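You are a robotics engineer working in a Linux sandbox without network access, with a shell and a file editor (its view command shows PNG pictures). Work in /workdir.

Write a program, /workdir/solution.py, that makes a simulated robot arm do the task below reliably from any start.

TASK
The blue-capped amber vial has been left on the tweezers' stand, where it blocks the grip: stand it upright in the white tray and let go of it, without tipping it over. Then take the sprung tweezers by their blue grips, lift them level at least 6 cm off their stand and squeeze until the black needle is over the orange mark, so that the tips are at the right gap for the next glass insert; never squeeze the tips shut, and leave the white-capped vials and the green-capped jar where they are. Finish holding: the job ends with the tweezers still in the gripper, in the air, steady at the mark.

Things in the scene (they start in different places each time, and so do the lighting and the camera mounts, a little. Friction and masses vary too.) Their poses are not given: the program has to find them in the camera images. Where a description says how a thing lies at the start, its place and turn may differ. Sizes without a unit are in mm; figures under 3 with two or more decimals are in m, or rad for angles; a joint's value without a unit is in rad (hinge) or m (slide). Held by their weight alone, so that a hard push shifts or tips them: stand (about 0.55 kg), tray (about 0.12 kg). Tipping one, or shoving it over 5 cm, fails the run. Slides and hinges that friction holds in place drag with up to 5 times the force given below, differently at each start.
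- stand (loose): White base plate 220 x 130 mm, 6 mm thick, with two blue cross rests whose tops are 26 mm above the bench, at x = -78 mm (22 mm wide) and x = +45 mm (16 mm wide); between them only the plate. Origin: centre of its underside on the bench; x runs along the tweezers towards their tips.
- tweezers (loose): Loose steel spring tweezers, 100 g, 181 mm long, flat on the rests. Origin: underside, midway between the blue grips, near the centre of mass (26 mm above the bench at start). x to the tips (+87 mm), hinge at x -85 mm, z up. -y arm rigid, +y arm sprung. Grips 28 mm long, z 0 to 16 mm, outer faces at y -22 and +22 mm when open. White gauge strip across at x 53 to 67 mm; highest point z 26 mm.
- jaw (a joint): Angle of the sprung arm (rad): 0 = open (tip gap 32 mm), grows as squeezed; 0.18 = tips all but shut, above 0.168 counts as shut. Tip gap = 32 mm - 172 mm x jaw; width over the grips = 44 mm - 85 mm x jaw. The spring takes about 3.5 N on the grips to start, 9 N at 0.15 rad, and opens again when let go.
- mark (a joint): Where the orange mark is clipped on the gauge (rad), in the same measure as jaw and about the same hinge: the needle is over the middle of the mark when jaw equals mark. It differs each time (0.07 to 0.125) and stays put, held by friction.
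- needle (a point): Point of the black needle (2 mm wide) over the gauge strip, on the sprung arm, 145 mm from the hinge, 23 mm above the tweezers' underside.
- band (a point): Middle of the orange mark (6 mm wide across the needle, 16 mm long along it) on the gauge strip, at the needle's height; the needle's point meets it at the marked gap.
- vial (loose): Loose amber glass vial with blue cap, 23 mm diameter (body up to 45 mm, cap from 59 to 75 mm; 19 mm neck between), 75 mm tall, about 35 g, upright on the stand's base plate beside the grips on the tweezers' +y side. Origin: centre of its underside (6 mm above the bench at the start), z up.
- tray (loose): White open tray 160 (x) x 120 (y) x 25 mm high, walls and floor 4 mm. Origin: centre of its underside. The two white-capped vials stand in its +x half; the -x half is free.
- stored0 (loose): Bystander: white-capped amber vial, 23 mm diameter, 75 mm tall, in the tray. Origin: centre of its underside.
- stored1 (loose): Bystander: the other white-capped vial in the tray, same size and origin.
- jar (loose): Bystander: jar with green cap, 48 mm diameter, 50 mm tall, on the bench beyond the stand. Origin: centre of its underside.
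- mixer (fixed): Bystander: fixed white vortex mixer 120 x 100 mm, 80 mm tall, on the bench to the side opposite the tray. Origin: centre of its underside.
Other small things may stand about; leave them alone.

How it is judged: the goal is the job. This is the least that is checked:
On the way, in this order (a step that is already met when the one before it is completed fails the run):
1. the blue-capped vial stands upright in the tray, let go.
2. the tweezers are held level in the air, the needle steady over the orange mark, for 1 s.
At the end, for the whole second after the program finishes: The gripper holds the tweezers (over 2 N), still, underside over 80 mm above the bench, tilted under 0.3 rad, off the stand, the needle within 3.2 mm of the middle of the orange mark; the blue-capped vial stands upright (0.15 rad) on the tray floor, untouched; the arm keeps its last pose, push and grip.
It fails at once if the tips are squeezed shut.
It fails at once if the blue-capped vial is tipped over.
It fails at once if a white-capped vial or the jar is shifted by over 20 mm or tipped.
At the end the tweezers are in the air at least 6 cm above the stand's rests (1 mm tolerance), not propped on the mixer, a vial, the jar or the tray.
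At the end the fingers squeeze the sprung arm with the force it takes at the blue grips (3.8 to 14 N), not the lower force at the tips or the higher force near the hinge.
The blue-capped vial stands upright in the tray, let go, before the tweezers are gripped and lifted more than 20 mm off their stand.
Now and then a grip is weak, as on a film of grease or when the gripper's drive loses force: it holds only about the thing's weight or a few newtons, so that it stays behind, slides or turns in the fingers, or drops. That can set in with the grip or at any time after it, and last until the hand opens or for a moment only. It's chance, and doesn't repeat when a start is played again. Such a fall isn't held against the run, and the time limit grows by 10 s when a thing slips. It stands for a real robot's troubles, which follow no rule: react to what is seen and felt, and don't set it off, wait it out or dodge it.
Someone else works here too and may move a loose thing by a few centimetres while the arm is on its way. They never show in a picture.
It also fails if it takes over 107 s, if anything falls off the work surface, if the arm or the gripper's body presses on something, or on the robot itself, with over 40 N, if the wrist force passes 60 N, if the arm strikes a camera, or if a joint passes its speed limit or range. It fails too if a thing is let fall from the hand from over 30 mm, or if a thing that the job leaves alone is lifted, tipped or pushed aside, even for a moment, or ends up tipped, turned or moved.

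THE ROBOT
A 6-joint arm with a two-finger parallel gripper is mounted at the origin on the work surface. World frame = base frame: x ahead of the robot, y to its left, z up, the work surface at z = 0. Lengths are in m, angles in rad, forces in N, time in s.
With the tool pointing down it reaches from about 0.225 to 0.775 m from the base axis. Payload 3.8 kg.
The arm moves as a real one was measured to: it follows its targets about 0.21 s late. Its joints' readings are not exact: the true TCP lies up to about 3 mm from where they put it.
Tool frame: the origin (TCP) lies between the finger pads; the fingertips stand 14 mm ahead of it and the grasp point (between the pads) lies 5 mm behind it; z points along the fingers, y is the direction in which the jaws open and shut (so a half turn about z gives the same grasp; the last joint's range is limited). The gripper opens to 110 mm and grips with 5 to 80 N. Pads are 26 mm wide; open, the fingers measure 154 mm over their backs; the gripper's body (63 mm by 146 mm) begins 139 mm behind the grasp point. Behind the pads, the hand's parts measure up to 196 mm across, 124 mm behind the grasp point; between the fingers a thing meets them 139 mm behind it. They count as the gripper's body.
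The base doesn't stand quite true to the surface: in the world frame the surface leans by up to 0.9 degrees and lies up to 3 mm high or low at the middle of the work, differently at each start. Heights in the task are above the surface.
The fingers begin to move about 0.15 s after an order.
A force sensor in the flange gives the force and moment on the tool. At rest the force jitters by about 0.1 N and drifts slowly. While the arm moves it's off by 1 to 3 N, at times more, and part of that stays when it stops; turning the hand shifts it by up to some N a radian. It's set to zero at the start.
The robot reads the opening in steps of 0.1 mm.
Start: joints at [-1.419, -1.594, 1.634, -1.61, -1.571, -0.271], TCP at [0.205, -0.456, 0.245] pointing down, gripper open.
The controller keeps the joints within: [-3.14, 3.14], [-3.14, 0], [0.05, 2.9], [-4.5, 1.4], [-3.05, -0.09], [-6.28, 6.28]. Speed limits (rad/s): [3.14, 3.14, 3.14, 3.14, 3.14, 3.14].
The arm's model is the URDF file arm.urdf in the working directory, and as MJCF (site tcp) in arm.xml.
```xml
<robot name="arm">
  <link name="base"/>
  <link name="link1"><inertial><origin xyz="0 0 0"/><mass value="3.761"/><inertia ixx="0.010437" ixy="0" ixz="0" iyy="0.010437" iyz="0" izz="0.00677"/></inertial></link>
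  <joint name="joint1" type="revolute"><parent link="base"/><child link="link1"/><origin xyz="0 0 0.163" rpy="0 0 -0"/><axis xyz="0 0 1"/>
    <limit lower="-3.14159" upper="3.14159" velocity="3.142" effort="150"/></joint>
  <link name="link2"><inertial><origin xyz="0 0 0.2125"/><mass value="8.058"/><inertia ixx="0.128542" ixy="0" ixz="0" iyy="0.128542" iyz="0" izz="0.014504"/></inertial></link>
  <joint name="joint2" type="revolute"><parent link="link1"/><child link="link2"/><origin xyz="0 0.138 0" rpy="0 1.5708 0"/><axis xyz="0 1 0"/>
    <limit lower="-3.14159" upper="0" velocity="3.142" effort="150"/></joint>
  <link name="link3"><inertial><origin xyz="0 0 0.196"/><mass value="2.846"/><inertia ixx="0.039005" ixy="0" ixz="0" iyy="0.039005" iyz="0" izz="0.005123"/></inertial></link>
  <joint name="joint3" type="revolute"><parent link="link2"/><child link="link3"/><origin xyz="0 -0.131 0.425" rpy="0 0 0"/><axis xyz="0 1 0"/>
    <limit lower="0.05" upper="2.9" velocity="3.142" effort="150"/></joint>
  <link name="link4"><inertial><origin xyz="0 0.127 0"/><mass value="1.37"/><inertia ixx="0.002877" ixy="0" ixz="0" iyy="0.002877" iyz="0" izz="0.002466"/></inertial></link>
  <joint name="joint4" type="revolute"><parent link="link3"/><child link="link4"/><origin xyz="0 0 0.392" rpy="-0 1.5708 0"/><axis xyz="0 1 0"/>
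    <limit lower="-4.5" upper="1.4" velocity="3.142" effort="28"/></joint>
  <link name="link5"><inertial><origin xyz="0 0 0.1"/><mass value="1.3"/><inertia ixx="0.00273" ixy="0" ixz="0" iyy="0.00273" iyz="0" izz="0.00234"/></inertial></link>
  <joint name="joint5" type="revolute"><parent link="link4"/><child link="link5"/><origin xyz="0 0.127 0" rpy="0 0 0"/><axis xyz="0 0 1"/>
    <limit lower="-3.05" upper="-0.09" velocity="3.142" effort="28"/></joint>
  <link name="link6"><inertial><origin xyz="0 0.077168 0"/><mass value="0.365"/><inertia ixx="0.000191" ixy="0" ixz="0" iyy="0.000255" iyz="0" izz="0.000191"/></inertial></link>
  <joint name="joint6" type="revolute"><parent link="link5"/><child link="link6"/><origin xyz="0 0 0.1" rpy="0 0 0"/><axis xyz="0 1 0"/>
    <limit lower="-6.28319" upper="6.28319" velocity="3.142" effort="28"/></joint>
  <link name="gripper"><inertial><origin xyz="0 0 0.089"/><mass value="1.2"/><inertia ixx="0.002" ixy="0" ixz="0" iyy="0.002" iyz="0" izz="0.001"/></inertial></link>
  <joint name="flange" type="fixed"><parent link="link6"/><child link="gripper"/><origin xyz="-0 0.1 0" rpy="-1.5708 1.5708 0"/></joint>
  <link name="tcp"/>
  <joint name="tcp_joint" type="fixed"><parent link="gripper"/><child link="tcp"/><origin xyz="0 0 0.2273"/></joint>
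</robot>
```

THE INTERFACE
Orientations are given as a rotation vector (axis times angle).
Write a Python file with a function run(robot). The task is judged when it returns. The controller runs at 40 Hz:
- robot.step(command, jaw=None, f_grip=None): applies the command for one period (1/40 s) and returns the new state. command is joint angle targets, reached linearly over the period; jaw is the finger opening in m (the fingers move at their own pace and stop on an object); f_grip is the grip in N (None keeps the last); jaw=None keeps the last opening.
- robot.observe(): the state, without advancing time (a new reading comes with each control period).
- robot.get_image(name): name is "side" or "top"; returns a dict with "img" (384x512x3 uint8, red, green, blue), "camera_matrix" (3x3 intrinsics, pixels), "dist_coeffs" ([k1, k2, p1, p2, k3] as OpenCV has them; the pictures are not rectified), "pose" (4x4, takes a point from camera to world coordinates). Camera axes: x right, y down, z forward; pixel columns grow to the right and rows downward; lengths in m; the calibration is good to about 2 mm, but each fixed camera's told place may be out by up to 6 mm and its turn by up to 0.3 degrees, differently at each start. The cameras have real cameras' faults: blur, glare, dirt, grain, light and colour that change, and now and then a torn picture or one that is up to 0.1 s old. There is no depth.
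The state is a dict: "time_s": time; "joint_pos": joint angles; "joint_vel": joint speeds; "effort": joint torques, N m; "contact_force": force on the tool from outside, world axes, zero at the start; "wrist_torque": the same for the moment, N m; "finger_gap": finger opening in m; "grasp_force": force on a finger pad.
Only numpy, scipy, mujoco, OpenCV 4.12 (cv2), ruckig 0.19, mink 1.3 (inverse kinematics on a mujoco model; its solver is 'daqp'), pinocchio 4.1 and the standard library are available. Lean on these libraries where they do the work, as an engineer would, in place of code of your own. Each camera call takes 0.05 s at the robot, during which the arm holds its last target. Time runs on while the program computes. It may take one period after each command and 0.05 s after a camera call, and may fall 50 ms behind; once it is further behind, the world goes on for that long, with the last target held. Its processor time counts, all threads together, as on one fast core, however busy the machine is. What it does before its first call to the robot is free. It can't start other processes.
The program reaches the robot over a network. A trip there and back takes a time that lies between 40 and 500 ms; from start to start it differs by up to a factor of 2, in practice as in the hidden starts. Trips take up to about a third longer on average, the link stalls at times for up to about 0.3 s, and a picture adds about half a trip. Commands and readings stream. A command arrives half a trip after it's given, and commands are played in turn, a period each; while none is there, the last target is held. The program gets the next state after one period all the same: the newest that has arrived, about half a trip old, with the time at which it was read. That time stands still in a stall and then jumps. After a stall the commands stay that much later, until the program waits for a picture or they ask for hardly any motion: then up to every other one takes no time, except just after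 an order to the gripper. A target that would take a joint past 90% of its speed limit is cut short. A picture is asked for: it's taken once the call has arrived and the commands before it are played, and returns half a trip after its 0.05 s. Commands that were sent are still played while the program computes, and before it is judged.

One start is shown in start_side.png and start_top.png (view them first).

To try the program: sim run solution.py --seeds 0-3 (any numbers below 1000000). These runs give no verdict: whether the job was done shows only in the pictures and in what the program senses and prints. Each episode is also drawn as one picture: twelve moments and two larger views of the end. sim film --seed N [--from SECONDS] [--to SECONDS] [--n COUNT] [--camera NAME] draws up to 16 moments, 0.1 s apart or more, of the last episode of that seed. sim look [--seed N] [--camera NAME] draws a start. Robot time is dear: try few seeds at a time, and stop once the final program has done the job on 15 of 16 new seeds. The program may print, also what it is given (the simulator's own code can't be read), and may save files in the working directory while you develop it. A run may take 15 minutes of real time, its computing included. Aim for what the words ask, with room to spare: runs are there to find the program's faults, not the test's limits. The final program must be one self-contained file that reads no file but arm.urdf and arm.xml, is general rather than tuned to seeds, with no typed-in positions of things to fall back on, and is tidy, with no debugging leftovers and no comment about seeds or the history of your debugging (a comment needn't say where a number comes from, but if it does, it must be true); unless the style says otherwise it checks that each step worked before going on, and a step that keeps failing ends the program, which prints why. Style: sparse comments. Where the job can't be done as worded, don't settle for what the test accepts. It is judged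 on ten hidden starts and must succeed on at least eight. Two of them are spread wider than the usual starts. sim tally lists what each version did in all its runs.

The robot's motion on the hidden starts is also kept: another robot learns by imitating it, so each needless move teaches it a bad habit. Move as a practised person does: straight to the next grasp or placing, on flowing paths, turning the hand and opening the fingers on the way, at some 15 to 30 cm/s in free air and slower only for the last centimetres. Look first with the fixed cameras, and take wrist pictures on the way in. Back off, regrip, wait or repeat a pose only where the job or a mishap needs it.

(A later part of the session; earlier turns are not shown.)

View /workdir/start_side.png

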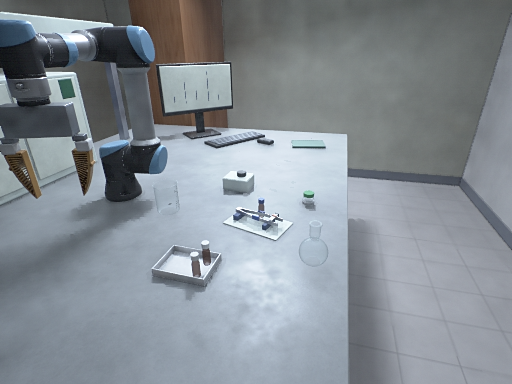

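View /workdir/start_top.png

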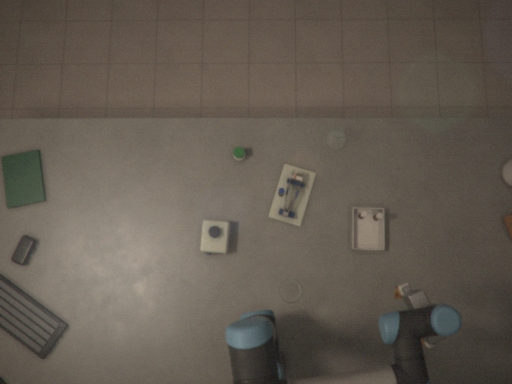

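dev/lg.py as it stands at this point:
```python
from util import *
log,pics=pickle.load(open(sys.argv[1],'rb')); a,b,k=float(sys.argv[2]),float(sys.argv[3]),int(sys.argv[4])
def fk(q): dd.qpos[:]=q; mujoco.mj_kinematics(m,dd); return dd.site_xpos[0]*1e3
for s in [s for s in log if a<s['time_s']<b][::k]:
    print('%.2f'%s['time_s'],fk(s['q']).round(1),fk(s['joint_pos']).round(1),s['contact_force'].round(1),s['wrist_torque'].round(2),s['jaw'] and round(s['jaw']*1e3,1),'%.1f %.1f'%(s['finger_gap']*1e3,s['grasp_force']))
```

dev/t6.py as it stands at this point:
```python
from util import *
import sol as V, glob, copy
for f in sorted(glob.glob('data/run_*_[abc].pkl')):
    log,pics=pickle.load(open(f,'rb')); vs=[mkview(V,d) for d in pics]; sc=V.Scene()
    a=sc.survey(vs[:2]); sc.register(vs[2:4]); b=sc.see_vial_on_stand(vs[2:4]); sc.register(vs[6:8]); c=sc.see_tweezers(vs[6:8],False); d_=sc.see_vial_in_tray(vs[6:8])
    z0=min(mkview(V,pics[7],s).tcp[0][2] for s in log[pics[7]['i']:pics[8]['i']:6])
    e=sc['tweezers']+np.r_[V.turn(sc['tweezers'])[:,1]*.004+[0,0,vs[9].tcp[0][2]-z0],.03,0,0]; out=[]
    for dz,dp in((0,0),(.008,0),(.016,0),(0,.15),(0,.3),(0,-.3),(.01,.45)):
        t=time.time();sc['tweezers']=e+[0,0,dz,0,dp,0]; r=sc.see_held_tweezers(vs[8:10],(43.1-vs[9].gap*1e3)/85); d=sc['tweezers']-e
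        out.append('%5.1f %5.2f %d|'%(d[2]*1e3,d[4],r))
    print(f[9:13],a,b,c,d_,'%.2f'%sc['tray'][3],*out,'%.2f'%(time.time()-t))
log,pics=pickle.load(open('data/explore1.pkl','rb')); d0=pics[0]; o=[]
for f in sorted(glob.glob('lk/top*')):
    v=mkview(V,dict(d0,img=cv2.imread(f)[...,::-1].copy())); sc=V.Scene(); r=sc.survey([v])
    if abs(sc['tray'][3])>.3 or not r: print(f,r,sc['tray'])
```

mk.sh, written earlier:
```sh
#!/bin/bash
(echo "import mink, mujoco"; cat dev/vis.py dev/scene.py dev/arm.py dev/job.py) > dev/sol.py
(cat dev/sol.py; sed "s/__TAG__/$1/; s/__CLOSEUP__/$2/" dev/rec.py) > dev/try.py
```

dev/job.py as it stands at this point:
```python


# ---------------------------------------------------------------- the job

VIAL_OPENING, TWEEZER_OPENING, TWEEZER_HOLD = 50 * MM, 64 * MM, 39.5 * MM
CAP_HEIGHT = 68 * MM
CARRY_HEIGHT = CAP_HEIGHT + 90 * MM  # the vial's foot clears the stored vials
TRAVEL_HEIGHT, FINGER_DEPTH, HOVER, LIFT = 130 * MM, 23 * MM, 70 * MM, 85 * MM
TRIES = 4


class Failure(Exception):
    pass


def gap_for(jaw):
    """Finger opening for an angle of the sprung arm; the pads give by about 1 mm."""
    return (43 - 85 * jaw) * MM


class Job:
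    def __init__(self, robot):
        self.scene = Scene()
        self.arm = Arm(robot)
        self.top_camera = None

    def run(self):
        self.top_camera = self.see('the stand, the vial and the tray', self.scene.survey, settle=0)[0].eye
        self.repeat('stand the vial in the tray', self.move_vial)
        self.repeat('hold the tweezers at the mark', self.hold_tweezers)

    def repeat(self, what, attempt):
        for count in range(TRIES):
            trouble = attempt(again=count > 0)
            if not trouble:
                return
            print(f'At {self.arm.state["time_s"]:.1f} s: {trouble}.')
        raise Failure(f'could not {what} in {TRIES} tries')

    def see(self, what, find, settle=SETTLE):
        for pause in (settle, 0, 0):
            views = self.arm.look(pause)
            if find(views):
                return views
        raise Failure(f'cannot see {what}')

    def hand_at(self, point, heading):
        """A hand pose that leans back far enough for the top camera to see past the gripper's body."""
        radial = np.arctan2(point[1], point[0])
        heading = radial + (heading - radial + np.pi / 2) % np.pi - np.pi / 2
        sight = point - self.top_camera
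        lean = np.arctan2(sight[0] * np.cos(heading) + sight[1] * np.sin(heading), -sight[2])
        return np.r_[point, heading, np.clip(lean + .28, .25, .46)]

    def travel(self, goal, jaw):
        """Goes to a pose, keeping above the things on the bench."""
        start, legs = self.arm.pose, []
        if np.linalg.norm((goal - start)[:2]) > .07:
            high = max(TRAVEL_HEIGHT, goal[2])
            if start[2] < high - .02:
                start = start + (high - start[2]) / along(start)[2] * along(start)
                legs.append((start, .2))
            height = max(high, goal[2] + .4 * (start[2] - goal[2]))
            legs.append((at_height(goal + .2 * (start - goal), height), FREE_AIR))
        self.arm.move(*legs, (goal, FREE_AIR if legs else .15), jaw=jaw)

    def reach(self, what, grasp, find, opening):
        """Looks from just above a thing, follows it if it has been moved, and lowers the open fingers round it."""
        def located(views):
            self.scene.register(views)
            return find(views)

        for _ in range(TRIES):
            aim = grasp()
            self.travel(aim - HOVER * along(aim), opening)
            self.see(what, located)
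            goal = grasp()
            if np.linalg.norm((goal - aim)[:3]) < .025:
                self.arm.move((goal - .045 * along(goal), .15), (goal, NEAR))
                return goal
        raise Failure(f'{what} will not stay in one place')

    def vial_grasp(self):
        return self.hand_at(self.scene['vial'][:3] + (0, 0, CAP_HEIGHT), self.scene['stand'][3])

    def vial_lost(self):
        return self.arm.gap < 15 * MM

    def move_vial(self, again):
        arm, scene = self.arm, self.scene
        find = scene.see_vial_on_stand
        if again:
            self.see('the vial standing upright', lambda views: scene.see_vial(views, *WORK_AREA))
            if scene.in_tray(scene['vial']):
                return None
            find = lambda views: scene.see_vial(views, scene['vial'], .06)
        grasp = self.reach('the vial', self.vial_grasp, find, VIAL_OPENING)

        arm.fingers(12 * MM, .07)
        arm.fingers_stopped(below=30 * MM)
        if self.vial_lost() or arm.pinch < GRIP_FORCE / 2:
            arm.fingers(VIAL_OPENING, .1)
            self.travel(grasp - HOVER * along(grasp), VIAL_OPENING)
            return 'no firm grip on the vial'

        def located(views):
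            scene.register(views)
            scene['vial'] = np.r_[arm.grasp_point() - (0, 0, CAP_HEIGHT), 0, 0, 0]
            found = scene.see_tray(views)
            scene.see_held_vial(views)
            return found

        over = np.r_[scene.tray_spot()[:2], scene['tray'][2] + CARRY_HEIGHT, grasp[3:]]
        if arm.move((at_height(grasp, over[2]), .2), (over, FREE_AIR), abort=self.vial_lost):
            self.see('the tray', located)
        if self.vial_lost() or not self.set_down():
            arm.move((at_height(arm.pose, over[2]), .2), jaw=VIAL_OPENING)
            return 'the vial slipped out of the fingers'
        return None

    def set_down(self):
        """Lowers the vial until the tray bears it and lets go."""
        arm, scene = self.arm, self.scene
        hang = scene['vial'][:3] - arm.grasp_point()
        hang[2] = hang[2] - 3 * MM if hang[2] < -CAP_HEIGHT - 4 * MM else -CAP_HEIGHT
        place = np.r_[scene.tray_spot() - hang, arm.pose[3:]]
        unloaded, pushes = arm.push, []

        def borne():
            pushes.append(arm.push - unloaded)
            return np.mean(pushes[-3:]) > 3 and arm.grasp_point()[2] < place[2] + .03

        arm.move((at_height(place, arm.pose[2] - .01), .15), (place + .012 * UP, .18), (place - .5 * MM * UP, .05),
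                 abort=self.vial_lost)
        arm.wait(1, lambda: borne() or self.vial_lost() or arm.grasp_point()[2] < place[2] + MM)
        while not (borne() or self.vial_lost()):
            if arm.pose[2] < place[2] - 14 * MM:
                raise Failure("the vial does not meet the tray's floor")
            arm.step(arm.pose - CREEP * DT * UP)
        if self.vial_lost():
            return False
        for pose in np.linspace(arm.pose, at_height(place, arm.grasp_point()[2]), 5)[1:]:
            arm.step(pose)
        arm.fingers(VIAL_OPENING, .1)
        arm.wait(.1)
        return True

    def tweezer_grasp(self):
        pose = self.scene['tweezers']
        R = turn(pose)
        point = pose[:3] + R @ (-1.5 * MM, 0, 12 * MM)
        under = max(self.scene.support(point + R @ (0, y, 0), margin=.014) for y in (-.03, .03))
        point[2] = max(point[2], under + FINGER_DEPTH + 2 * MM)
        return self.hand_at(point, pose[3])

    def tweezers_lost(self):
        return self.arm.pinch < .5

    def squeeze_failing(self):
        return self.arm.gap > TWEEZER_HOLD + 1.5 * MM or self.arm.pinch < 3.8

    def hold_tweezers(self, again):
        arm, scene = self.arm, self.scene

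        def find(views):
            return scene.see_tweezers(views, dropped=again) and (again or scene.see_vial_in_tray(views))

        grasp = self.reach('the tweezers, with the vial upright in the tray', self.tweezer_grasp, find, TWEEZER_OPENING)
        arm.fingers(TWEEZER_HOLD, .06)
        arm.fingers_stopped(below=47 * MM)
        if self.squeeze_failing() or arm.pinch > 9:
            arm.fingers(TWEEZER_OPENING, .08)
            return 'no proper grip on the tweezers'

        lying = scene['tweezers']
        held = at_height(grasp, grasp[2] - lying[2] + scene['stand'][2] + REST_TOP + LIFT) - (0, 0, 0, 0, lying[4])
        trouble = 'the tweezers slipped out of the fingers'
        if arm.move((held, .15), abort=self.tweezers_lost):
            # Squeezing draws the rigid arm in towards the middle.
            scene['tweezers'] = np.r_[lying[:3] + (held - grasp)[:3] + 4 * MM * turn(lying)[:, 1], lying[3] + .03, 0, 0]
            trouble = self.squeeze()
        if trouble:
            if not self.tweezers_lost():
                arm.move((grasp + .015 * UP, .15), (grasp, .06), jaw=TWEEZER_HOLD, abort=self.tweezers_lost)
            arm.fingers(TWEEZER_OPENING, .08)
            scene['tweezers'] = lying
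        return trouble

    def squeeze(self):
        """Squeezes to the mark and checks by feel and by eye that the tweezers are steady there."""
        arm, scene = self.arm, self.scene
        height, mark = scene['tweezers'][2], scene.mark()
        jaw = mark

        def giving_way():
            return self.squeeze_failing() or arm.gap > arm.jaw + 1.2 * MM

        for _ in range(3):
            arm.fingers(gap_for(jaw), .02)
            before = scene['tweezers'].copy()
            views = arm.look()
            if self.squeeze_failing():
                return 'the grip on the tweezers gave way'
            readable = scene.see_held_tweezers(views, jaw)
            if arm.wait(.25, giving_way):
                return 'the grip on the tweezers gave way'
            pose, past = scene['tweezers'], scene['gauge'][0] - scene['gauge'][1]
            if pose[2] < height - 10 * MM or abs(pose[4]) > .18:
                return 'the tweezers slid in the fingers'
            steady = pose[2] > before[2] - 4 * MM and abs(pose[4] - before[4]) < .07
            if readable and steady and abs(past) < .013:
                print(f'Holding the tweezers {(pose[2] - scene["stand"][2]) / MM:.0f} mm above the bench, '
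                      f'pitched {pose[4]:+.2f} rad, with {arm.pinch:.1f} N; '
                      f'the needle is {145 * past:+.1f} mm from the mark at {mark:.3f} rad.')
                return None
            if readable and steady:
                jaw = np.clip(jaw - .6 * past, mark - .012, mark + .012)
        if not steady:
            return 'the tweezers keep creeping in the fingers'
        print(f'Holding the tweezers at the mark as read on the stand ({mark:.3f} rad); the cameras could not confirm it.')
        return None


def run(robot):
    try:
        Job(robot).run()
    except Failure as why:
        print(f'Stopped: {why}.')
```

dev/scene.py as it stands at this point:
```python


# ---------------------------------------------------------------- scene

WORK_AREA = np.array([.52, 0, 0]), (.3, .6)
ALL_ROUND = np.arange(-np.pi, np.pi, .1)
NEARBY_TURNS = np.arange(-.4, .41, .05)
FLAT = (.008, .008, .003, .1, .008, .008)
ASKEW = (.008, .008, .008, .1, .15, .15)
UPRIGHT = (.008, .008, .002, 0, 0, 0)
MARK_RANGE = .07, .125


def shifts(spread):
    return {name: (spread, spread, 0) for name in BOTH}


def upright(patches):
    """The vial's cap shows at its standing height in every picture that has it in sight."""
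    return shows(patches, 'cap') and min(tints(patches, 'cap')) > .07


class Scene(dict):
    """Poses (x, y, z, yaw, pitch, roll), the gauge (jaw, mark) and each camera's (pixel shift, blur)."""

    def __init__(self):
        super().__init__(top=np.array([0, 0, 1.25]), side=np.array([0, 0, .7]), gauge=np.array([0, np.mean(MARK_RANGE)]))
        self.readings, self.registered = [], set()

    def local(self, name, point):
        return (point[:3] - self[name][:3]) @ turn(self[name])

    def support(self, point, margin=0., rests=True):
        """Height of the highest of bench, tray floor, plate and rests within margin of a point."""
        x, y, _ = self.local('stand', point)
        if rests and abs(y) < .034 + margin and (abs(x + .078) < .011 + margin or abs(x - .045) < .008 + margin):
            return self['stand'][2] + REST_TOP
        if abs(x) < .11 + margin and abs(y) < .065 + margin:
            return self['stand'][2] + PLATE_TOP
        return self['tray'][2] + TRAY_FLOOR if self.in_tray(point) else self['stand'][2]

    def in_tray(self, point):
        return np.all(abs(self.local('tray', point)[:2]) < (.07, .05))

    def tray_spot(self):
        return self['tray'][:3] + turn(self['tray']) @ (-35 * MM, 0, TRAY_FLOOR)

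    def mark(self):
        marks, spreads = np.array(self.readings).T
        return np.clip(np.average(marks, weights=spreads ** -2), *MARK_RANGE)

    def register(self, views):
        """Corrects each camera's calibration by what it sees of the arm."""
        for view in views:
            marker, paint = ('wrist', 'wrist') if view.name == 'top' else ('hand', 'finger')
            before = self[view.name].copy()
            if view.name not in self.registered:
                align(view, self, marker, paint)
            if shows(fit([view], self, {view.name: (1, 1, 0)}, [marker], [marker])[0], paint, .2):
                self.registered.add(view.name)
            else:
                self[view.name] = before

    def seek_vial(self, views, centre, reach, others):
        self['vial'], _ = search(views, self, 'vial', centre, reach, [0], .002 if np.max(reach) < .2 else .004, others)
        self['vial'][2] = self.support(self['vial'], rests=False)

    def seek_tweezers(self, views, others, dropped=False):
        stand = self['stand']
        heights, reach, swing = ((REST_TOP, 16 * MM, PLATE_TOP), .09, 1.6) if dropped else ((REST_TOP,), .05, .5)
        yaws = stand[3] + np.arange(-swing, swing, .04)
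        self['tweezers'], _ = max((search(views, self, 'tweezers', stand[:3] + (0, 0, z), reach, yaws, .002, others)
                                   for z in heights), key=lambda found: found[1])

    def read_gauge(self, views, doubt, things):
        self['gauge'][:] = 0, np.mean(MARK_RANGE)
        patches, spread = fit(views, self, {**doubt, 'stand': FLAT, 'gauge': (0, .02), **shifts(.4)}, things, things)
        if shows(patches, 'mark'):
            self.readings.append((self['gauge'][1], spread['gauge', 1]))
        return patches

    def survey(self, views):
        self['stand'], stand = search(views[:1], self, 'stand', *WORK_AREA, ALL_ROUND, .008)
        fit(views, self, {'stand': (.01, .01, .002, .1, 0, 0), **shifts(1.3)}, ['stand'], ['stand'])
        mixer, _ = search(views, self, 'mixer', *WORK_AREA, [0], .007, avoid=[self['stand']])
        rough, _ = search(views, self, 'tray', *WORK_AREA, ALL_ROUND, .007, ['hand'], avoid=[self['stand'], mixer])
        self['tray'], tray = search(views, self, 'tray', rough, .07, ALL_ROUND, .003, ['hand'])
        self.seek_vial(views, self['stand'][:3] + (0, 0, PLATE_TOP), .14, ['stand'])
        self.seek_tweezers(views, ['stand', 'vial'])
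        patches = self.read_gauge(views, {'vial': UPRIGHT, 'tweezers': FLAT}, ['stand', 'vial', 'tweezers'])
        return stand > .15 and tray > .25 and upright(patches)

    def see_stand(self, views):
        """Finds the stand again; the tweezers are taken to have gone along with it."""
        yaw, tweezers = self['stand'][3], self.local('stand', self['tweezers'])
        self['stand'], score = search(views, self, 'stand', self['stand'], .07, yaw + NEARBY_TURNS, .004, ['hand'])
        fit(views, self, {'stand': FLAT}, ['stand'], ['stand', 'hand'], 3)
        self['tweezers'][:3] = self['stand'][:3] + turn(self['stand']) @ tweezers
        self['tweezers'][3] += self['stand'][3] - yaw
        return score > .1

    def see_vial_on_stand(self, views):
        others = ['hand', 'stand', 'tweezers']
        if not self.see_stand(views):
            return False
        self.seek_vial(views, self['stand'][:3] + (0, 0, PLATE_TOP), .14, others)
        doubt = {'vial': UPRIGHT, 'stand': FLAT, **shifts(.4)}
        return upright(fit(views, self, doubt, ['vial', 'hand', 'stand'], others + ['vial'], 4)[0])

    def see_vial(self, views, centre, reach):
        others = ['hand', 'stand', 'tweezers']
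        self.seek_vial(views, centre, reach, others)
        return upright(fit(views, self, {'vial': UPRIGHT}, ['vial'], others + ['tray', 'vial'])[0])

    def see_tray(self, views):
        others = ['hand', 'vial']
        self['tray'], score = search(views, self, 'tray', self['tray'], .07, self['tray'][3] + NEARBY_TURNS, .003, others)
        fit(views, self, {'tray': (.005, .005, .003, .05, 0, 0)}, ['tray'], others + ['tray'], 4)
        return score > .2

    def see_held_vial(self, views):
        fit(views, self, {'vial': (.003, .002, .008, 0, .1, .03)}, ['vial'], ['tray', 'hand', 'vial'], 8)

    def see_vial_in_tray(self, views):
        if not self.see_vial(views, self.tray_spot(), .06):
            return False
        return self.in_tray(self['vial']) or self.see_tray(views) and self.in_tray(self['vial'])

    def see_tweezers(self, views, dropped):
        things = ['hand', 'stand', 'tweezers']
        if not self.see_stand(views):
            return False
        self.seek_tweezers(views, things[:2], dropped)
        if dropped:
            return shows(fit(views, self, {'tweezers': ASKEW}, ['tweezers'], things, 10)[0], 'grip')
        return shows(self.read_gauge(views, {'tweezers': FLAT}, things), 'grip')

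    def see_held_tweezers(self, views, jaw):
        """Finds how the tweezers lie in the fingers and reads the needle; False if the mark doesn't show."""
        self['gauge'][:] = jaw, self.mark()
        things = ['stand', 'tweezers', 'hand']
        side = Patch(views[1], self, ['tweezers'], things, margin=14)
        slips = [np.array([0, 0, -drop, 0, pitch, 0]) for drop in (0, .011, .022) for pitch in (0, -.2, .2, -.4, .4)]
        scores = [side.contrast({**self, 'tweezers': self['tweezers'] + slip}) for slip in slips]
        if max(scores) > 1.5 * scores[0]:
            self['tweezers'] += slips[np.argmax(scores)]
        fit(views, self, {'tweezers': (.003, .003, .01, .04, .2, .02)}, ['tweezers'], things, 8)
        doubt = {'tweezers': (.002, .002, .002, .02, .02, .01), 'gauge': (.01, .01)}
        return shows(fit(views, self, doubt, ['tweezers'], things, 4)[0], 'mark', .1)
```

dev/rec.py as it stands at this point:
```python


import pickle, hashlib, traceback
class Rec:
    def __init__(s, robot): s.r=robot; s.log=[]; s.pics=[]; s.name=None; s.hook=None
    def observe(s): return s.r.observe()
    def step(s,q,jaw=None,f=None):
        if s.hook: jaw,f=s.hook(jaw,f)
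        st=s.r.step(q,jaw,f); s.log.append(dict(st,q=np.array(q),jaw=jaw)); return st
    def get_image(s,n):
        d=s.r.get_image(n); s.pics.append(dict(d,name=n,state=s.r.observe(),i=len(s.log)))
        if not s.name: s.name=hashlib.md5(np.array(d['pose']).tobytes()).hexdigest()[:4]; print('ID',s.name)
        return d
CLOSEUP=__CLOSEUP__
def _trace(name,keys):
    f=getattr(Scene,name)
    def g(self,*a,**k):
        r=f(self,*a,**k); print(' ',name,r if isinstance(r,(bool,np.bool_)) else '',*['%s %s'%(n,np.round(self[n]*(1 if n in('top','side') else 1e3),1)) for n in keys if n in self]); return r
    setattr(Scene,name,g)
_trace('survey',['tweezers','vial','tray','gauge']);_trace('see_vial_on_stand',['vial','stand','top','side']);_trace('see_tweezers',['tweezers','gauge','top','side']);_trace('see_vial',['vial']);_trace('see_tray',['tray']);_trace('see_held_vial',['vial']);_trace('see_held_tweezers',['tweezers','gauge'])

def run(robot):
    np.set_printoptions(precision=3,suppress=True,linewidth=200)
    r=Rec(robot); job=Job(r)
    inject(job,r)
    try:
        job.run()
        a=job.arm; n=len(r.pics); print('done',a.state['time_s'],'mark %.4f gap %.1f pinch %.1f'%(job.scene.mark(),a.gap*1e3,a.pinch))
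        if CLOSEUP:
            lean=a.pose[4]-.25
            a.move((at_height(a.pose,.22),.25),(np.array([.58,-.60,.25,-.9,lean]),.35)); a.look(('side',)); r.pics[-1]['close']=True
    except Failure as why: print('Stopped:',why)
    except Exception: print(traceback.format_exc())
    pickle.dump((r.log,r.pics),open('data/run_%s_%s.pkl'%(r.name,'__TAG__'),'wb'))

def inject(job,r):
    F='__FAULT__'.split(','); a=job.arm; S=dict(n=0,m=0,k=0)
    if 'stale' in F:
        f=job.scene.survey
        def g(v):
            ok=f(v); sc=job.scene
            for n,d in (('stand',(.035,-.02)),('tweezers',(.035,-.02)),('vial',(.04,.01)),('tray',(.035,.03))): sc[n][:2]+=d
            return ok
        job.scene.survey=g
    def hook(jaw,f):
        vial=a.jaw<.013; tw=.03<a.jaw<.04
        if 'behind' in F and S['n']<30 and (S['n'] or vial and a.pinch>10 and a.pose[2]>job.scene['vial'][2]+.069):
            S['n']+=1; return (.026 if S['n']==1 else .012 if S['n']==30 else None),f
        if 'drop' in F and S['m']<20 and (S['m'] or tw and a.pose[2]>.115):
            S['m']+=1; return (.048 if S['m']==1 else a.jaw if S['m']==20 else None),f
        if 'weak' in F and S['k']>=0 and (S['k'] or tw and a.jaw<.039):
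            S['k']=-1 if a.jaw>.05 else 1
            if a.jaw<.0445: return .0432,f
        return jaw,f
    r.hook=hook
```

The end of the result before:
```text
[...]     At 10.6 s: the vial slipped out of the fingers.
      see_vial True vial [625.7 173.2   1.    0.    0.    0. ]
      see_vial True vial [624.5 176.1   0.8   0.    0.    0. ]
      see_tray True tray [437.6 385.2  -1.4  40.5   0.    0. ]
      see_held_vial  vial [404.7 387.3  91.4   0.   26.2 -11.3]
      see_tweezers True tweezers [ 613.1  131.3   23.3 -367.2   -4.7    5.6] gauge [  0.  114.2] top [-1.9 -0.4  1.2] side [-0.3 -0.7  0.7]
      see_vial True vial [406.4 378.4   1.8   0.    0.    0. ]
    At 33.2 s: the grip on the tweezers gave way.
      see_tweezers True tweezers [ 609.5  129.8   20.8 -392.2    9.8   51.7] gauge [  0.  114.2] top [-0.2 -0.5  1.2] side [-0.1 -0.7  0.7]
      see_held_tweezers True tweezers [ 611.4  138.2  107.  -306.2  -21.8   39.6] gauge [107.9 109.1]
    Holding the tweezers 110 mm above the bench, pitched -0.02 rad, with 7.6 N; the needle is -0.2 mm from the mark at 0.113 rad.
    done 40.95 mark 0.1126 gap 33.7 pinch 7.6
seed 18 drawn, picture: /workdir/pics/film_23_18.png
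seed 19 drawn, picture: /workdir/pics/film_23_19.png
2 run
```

```bash
cd /workdir; sim film --seed 18 --from 24 --to 40 --n 16 --camera side; python dev/lg.py data/run_b337_e.pkl 25 33 6; sim tally | tail -4
```

```text
picture: /workdir/pics/part_0_18.png
25.02 [512.   71.2  32.2] [496.1  75.6  74.6] [ 1.7 -2.9 -0.4] [0.21 1.03 0.  ] None 64.0 0.0
25.16 [512.5  71.2  31.1] [500.8  73.7  61.7] [ 2.  -3.4  0.7] [ 0.16  1.01 -0.02] None 64.0 0.0
25.32 [512.5  71.2  31.1] [506.5  72.3  46.5] [ 1.4 -2.7 -0.8] [ 0.19  1.02 -0.01] 56.8 64.0 0.0
25.48 [512.5  71.2  31.1] [510.2  71.6  36.8] [ 1.6 -3.1 -0.7] [ 0.18  1.03 -0.01] 48.1 64.0 0.0
25.63 [512.5  71.2  31.1] [511.8  71.3  32.6] [ 0.9 -3.3  0. ] [ 0.18  0.99 -0.03] 39.5 64.0 0.0
25.78 [512.5  71.2  31.1] [512.3  71.2  31.4] [ 1.5 -2.5  0.3] [0.17 1.01 0.02] None 58.7 0.0
25.93 [512.5  71.2  31.1] [512.4  71.2  31.2] [ 1.7 -3.   0.2] [0.18 1.   0.  ] None 51.1 0.0
26.08 [512.5  71.2  31.1] [512.5  71.2  31.1] [ 1.5 -3.   0.3] [ 0.12  0.99 -0.02] None 42.6 4.3
26.23 [512.5  71.2  31.1] [512.5  71.2  31.1] [ 1.5 -2.9  0.6] [ 0.16  0.97 -0.01] None 39.7 5.2
26.38 [512.5  71.2  31.3] [512.5  71.2  31.1] [ 1.4 -2.9  0.6] [ 0.13  0.98 -0.03] None 39.6 5.2
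26.52 [512.5  71.2  36.6] [512.5  71.2  31.1] [ 1.3 -2.9  0.4] [0.09 0.97 0.  ] None 39.6 5.2
26.63 [512.5  71.2  53.8] [512.5  71.1  31.1] [ 1.4 -3.1  0.3] [ 0.11  0.98 -0.01] None 39.6 5.2
26.82 [512.5  71.2  76.1] [512.4  71.2  31.3] [ 1.  -2.7 -1.1] [ 0.21  1.12 -0.  ] None 39.6 5.1
26.98 [512.5  71.2  97.6] [512.3  71.2  35.4] [ 1.4 -2.4 -2.6] [ 0.23  1.18 -0.  ] None 39.6 5.1
27.09 [512.5  71.2 110.5] [512.4  71.2  44.6] [ 0.9 -3.3 -2.5] [ 0.25  1.2  -0.01] 48.0 39.6 5.1
27.27 [512.5  71.2 112.8] [512.7  71.2  65.8] [ 1.4 -2.7 -2.3] [0.22 1.16 0.01] None 39.6 5.1
27.43 [512.5  71.2 112.8] [512.8  71.2  86.7] [ 2.  -2.8 -1.3] [0.24 1.13 0.  ] None 39.6 5.1
27.57 [512.5  71.2 112.8] [512.8  71.1 102.5] [ 1.9 -3.4 -1.9] [0.25 1.12 0.02] None 39.6 5.1
27.73 [512.5  71.2 112.8] [512.7  71.2 110.1] [ 1.1 -3.   0.4] [ 0.19  1.01 -0.02] None 47.6 0.0
27.88 [512.5  71.2 112.8] [512.6  71.2 112.1] [ 1.4 -3.1  0.2] [ 0.19  1.03 -0.  ] None 48.0 0.0
29.05 [512.5  71.2 112.8] [512.5  71.2 112.8] [ 1.4 -3.1 -0.7] [0.2  1.02 0.01] 39.3 33.5 0.0
29.21 [512.5  71.2 112.8] [512.5  71.2 112.8] [ 1.4 -3.2 -0.6] [0.21 1.02 0.  ] 50.7 33.5 0.0
29.37 [512.5  71.2 112.8] [512.5  71.2 112.8] [ 1.4 -3.  -0.5] [ 0.2   1.03 -0.  ] 62.1 33.5 0.0
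29.50 [511.8  71.3 112.3] [512.5  71.2 112.8] [ 1.3 -3.1 -0.5] [ 0.2   1.03 -0.01] None 36.1 0.0
29.68 [504.3  72.5 107.4] [512.5  71.2 112.8] [ 1.5 -3.  -0.6] [ 0.22  1.03 -0.01] None 48.8 0.0
29.82 [491.6  74.6  99.3] [512.5  71.2 112.8] [ 1.4 -3.1 -0.4] [ 0.19  1.02 -0.02] None 59.9 0.0
29.94 [486.7  75.4  96.1] [512.1  71.2 112.5] [ 1.7 -3.1 -0.5] [ 0.19  0.99 -0.  ] None 63.6 0.0
30.12 [486.4  75.4  95.9] [506.7  72.1 109. ] [ 1.5 -3.2 -0. ] [ 0.19  0.94 -0.01] None 64.0 0.0
30.27 [486.4  75.4  95.9] [496.9  73.7 102.7] [ 1.5 -2.5 -1.5] [ 0.23  1.08 -0.01] None 64.0 0.0
30.41 [486.4  75.4  95.9] [490.1  74.8  98.3] [ 0.7 -3.4 -0.8] [0.23 1.1  0.  ] None 64.0 0.0
31.65 [486.9  75.   94.5] [486.4  75.4  95.9] [ 1.6 -3.2 -0.4] [ 0.19  1.03 -0.01] None 64.0 0.0
31.80 [490.4  72.5  84.4] [486.4  75.4  95.9] [ 1.4 -3.5 -0.5] [ 0.21  1.02 -0.02] None 64.0 0.0
31.93 [496.3  69.3  67.8] [486.4  75.4  95.9] [ 1.4 -3.4 -0.5] [ 0.2   1.02 -0.01] None 64.0 0.0
32.11 [502.   67.9  53.1] [486.8  75.2  95.1] [ 1.5 -3.3 -0.1] [ 0.21  1.02 -0.01] None 64.0 0.0
32.27 [507.4  67.   39.7] [488.4  73.9  90.2] [ 0.6 -2.4 -0.5] [ 0.18  1.02 -0.01] None 64.0 0.0
32.41 [510.8  66.5  31.3] [490.6  72.5  84.4] [ 0.5 -2.6  0. ] [ 0.22  1.01 -0.02] None 64.0 0.0
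32.58 [511.5  66.4  29.7] [495.8  69.9  70.1] [ 1.2 -3.  -0.8] [ 0.16  1.02 -0.02] None 64.0 0.0
32.72 [511.5  66.4  29.6] [501.   68.4  56.7] [ 1.8 -3.3 -0.6] [0.17 1.01 0.01] 58.2 64.0 0.0
32.85 [511.5  66.4  29.6] [505.6  67.4  44.9] [ 1.4 -3.1  0.5] [ 0.17  0.99 -0.02] 49.6 64.0 0.0
version 5, dev/try.py: 8 runs, on seeds 9-16; peak wrist force 14 N, highest fall 0 mm, largest shift of a thing to be left alone 0 mm
version 6, dev/try.py: 1 runs, on seeds 17; peak wrist force 1 N, highest fall 0 mm, largest shift of a thing to be left alone 0 mm
version 7, dev/try.py: 2 runs, on seeds 18-19; peak wrist force 16 N, highest fall 49 mm, largest shift of a thing to be left alone 0 mm
The program as it stands hasn't run.
```

View /workdir/pics/part_0_18.png

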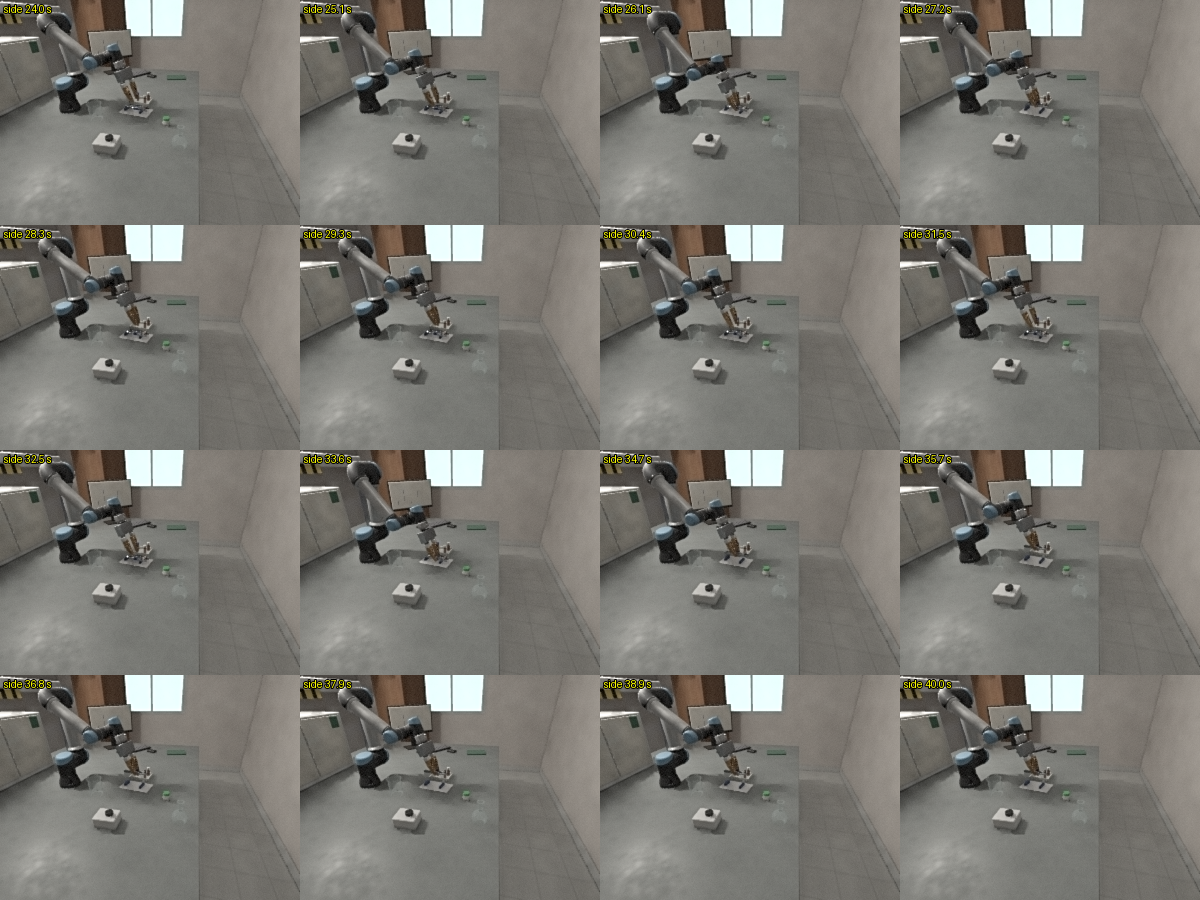

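```bash
cd /workdir; python - <<'E'
s=open('dev/job.py').read()
i=s.index("        unloaded, pushes = "); j=s.index("        if self.vial_lost():\n            return False")
s=s[:i]+'''        unloaded, pushes = arm.push, []

        def borne():
            pushes.append(arm.push - unloaded)
            return np.mean(pushes[-3:]) > 3

        def arrived():
            return arm.grasp_point()[2] < place[2] + .03 and np.abs(arm.state['joint_vel']).max() < .03

        if arm.move((at_height(place, arm.pose[2] - .01), .15), (place + .012 * UP, .18), (place - .5 * MM * UP, .05),
                    abort=self.vial_lost):
            arm.wait(1.2, arrived)
        # A slippery grip passes on no force, so the depth is bounded too; the cameras check the vial afterwards.
        while not (borne() or self.vial_lost()) and arm.pose[2] > place[2] - 9 * MM:
            arm.step(arm.pose - CREEP * DT * UP)
'''+s[j:]
s=s.replace("""        held = at_height(grasp, grasp[2] - lying[2] + scene['stand'][2] + REST_TOP + LIFT) - (0, 0, 0, 0, lying[4])
""","""        rise = scene['stand'][2] + REST_TOP + LIFT - lying[2]
        held = grasp + (0, 0, rise, 0, lying[4] * np.cos(grasp[3] - lying[3]))
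""").replace("lying[:3] + (held - grasp)[:3] + 4","lying[:3] + (0, 0, rise) + 4")
open('dev/job.py','w').write(s)
s=open('dev/scene.py').read()
s=s.replace("WORK_AREA = np.array([.52, 0, 0]), (.3, .6)","WORK_AREA = np.array([.55, 0, 0]), (.26, .55)").replace(".1, .15, .15)",".1, .15, .04)")
s=s.replace("avoid=[self['stand'], mixer])","avoid=[self['stand'], mixer, views[0].tcp[0]])")
s=s.replace("""        rough, _ = search(views, self, 'tray', *WORK_AREA, ALL_ROUND, .007, ['hand'], avoid=[self['stand'], mixer, views[0].tcp[0]])
""","""        taken = [self['stand'], mixer, views[0].tcp[0]]
        rough, _ = search(views, self, 'tray', *WORK_AREA, ALL_ROUND, .007, ['hand'], avoid=taken)
""")
i=s.index("    def seek_tweezers"); j=s.index("    def read_gauge")
s=s[:i]+'''    def seek_tweezers(self, views, others, dropped=False):
        """Returns whether they lie on the rests; if dropped or hard to see there, they are sought all around."""
        stand = self['stand']

        def seek(height, reach, swing):
            yaws = stand[3] + np.arange(-swing, swing, .04)
            return search(views, self, 'tweezers', stand[:3] + (0, 0, height), reach, yaws, .002, others)

        found = [seek(REST_TOP, .05, .5)]
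        if dropped or found[0][1] < .2:
            found += [(pose, score / 1.15) for pose, score in (seek(z, .09, 1.6) for z in (REST_TOP, 16 * MM, PLATE_TOP))]
        best = np.argmax([score for _, score in found])
        self['tweezers'] = found[best][0]
        return best == 0 and not dropped

'''+s[j:]
s=s.replace("""        self.seek_tweezers(views, things[:2], dropped)
        if dropped:
            return shows(fit(views, self, {'tweezers': ASKEW}, ['tweezers'], things, 10)[0], 'grip')
        return shows(self.read_gauge(views, {'tweezers': FLAT}, things), 'grip')
""","""        if self.seek_tweezers(views, ['hand', 'stand'], dropped):
            return shows(self.read_gauge(views, {'tweezers': FLAT}, things), 'grip')
        self['gauge'][0] = 0
        return shows(fit(views, self, {'tweezers': ASKEW}, ['tweezers'], things, 10)[0], 'grip')
""")
s=s.replace("""        marks, spreads = np.array(self.readings).T
""","""        marks, spreads = np.array(self.readings).T
""").replace("return stand > .15 and tray > .25 and upright(patches)","return stand > .15 and tray > .25 and upright(patches) and bool(self.readings)")
open('dev/scene.py','w').write(s)
s=open('dev/rec.py').read()
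s=s.replace("tw=.03<a.jaw<.04","tw=.03<a.jaw<.04 and a.state['time_s']>16 and a.gap>.03 and 2<a.pinch<9")
s=s.replace("        return jaw,f\n    r.hook","""        return jaw,f
    if 'askew' in F:
        q=job.squeeze
        def sq():
            job.squeeze=q; p=a.pose.copy(); a.move((p+(0,.022,0,.3,0),.1)); a.step(jaw=.06); a.wait(1); return 'injected drop'
        job.squeeze=sq
    r.hook""")
open('dev/rec.py','w').write(s)
E
dev/mk.sh f False stale,weak; export OMP_NUM_THREADS=1 OPENBLAS_NUM_THREADS=1; python dev/t6.py | cut -c1-50 | tail -20;  sim run dev/try.py --seeds 17 | cut -c1-190;  dev/mk.sh g False askew; sim run dev/try.py --seeds 20-21 | cut -c1-190
```

```text
01f4 True True True True 0.06  -0.7 -0.01 1|   0.9
2272 True True True True 0.06   1.0 -0.00 1|  -9.6
28a5 True True True True 0.06   0.2 -0.04 1|   7.4
30db True True True True 0.06  -0.5 -0.02 1|   7.6
41ae True True True True -0.04  -0.2 -0.00 1|  -0.
431e True True True True 0.06   0.4  0.00 1|  -8.6
55f6 True True True True -0.04  -1.1 -0.03 1|   6.
55fd True True True True -0.04   1.2 -0.01 1|   1.
562d True True True True 0.06  -2.2 -0.00 1|  -2.1
618b True True True True -0.04   0.6 -0.02 1|   4.
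62b2 True True True True 0.06   0.2 -0.00 1|   0.1
8817 True True True True -0.04   2.4  0.01 1|   2.
cccb True True True True 0.06   0.5 -0.00 1|   0.5
cf54 True True True True 0.06   0.2 -0.02 1|   0.6
db2e True True True True -0.04   0.7 -0.00 1|   6.
e670 True True True True -0.04  -1.4 -0.03 1|  -1.
fdc6 True True True True 0.06  -1.3 -0.01 1|  -1.0
lk/top_32.png False [0.47  0.43  0.    0.058 0.   
seed 17: ran (38.88 s, 0.98 s of it while the program computed)
  peaks (forces smoothed over 0.04 s; joint_speed as a share of its limit): {'wrist_N': 9.16, 'joint_speed': 0.22}
  printed:
    ID 94a6
      survey True tweezers [ 586.7  -16.8   24.8 -400.     4.2   10.7] vial [613.1  17.    5.    0.    0.    0. ] tray [424.  277.    0.  -41.6   0.    0. ] gauge [ 0.  78.6]
      see_vial_on_stand True vial [618.5  17.    2.3   0.    0.    0. ] stand [ 600.   -21.4   -4.5 -410.    -0.1   20.2] top [-1.5  3.2  1.2] side [-1.5 -0.8  0.7]
      see_vial_on_stand True vial [621.   12.8   2.4   0.    0.    0. ] stand [ 600.8  -21.5   -5.2 -413.1   -6.3   17.5] top [-1.5  3.3  1.2] side [-1.6 -0.9  0.7]
      see_tray True tray [427.4 272.   -2.1 -88.2   0.    0. ]
      see_held_vial  vial [424.2 308.3  90.4   0.  -21.2  -7.8]
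      see_tweezers True tweezers [ 594.7  -21.9   21.7 -416.4   -6.    11.8] gauge [ 0.  72.8] top [-1.8  3.   1.2] side [-1.6 -1.1  0.7]
      see_vial True vial [393.4 275.7   2.    0.    0.    0. ]
    At 28.6 s: the grip on the tweezers gave way.
      see_tweezers True tweezers [ 596.3  -21.    21.8 -402.8   -7.5   57.3] gauge [ 0.  72.8] top [-1.5  3.6  1.2] side [-1.6 -1.   0.7]
      see_held_tweezers True tweezers [ 596.3  -16.9  105.  -352.8    2.6   33.5] gauge [74.3 73.5]
    Holding the tweezers 112 mm above the bench, pitched +0.00 rad, with 6.1 N; the needle is +0.1 mm from the mark at 0.077 rad.
    done 37.15 mark 0.0766 gap 36.6 pinch 6.1
seed 17 drawn, picture: /workdir/pics/film_24_17.png
1 run
seed 20: ran (34.2 s, 0.9 s of it while the program computed)
  peaks (forces smoothed over 0.04 s; joint_speed as a share of its limit): {'wrist_N': 7.71, 'joint_speed': 0.21}
  printed:
    ID 59c1
      survey True tweezers [526.6 -80.4  23.7 190.3  -3.6  17.6] vial [500.  -42.    2.8   0.    0.    0. ] tray [ 469.  -332.     0.    58.4    0.     0. ] gauge [ 0.  92.1]
      see_vial_on_stand True vial [503.7 -35.7   4.1   0.    0.    0. ] stand [532.  -70.5  -2.6 143.6  -8.2  -6.5] top [2.  1.4 1.2] side [-1.   1.   0.7]
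      see_tray True tray [ 466.9 -324.6    0.2   56.3    0.     0. ]
      see_held_vial  vial [ 433.1 -333.6   89.1    0.   -12.6   -4.8]
      see_tweezers True tweezers [528.8 -72.3  23.9 213.9  -1.1  15.2] gauge [  0.  104.4] top [2.3 1.2 1.2] side [-0.7  1.2  0.7]
      see_vial True vial [ 430.8 -327.     4.2    0.     0.     0. ]
    At 21.0 s: injected drop.
      see_tweezers True tweezers [502.9   5.2   6.  511.9 107.4 -61.3] gauge [  0.  104.4] top [1.8 1.8 1.2] side [-0.7  1.2  0.7]
      see_tweezers True tweezers [ 502.     3.4    6.9  516.1   99.4 -122.1] gauge [  0.  104.4] top [2.  2.  1.2] side [-0.5  1.3  0.7]
      see_held_tweezers False tweezers [500.4   5.  110.  574.5 -66.5  12.2] gauge [ 93.4 100.5]
      see_held_tweezers True tweezers [499.4   4.7 111.6 616.5 -76.9  26.3] gauge [ 95.4 100.6]
    Holding the tweezers 112 mm above the bench, pitched -0.08 rad, with 7.6 N; the needle is -0.8 mm from the mark at 0.096 rad.
    done 32.625 mark 0.0963 gap 35.0 pinch 7.6
seed 21: ran (36.48 s, 1.02 s of it while the program computed)
  peaks (forces smoothed over 0.04 s; joint_speed as a share of its limit): {'wrist_N': 5.48, 'joint_speed': 0.23}
  printed:
    ID 2a55
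      survey True tweezers [ 617.1   45.7   23.9 -510.6    8.    -0.5] vial [643.1  77.8   9.7   0.    0.    0. ] tray [ 602.  -346.     0.    58.4    0.     0. ] gauge [ 0.  81.5]
      see_vial_on_stand True vial [637.6  68.    3.1   0.    0.    0. ] stand [ 606.1   32.9   -3.1 -451.    13.1   -5.9] top [-1.5 -1.7  1.2] side [-0.9  0.1  0.7]
      see_tray True tray [ 597.2 -358.2    1.1   -2.     0.     0. ]
      see_held_vial  vial [ 564.7 -349.1   90.7    0.    19.    -6.1]
      see_tweezers True tweezers [ 611.2   35.    22.6 -518.7   -2.7    7.6] gauge [ 0.  82.2] top [-1.7 -1.6  1.2] side [-0.9  0.1  0.7]
      see_vial True vial [ 561.4 -358.5    4.9    0.     0.     0. ]
    At 22.9 s: injected drop.
      see_tweezers True tweezers [620.3 123.6   1.4 -77.5 -14.5  20. ] gauge [ 0.  82.2] top [-1.2 -1.5  1.2] side [-0.8  0.1  0.7]
      see_tweezers True tweezers [620.6 119.4   3.7 -51.2  -6.8  29.6] gauge [ 0.  82.2] top [-1.6 -1.7  1.2] side [-0.9  0.2  0.7]
      see_held_tweezers False tweezers [617.6 123.4 106.6  -5.8  -1.5  -0. ] gauge [77.3 77.4]
      see_held_tweezers True tweezers [617.6 123.5 106.7  -0.5   1.7  -5.7] gauge [80.2 78. ]
    Holding the tweezers 111 mm above the bench, pitched +0.00 rad, with 6.6 N; the needle is +0.3 mm from the mark at 0.082 rad.
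    done 34.875 mark 0.0819 gap 36.2 pinch 6.6
seed 20 drawn, picture: /workdir/pics/film_26_20.png
seed 21 drawn, picture: /workdir/pics/film_26_21.png
2 run
```

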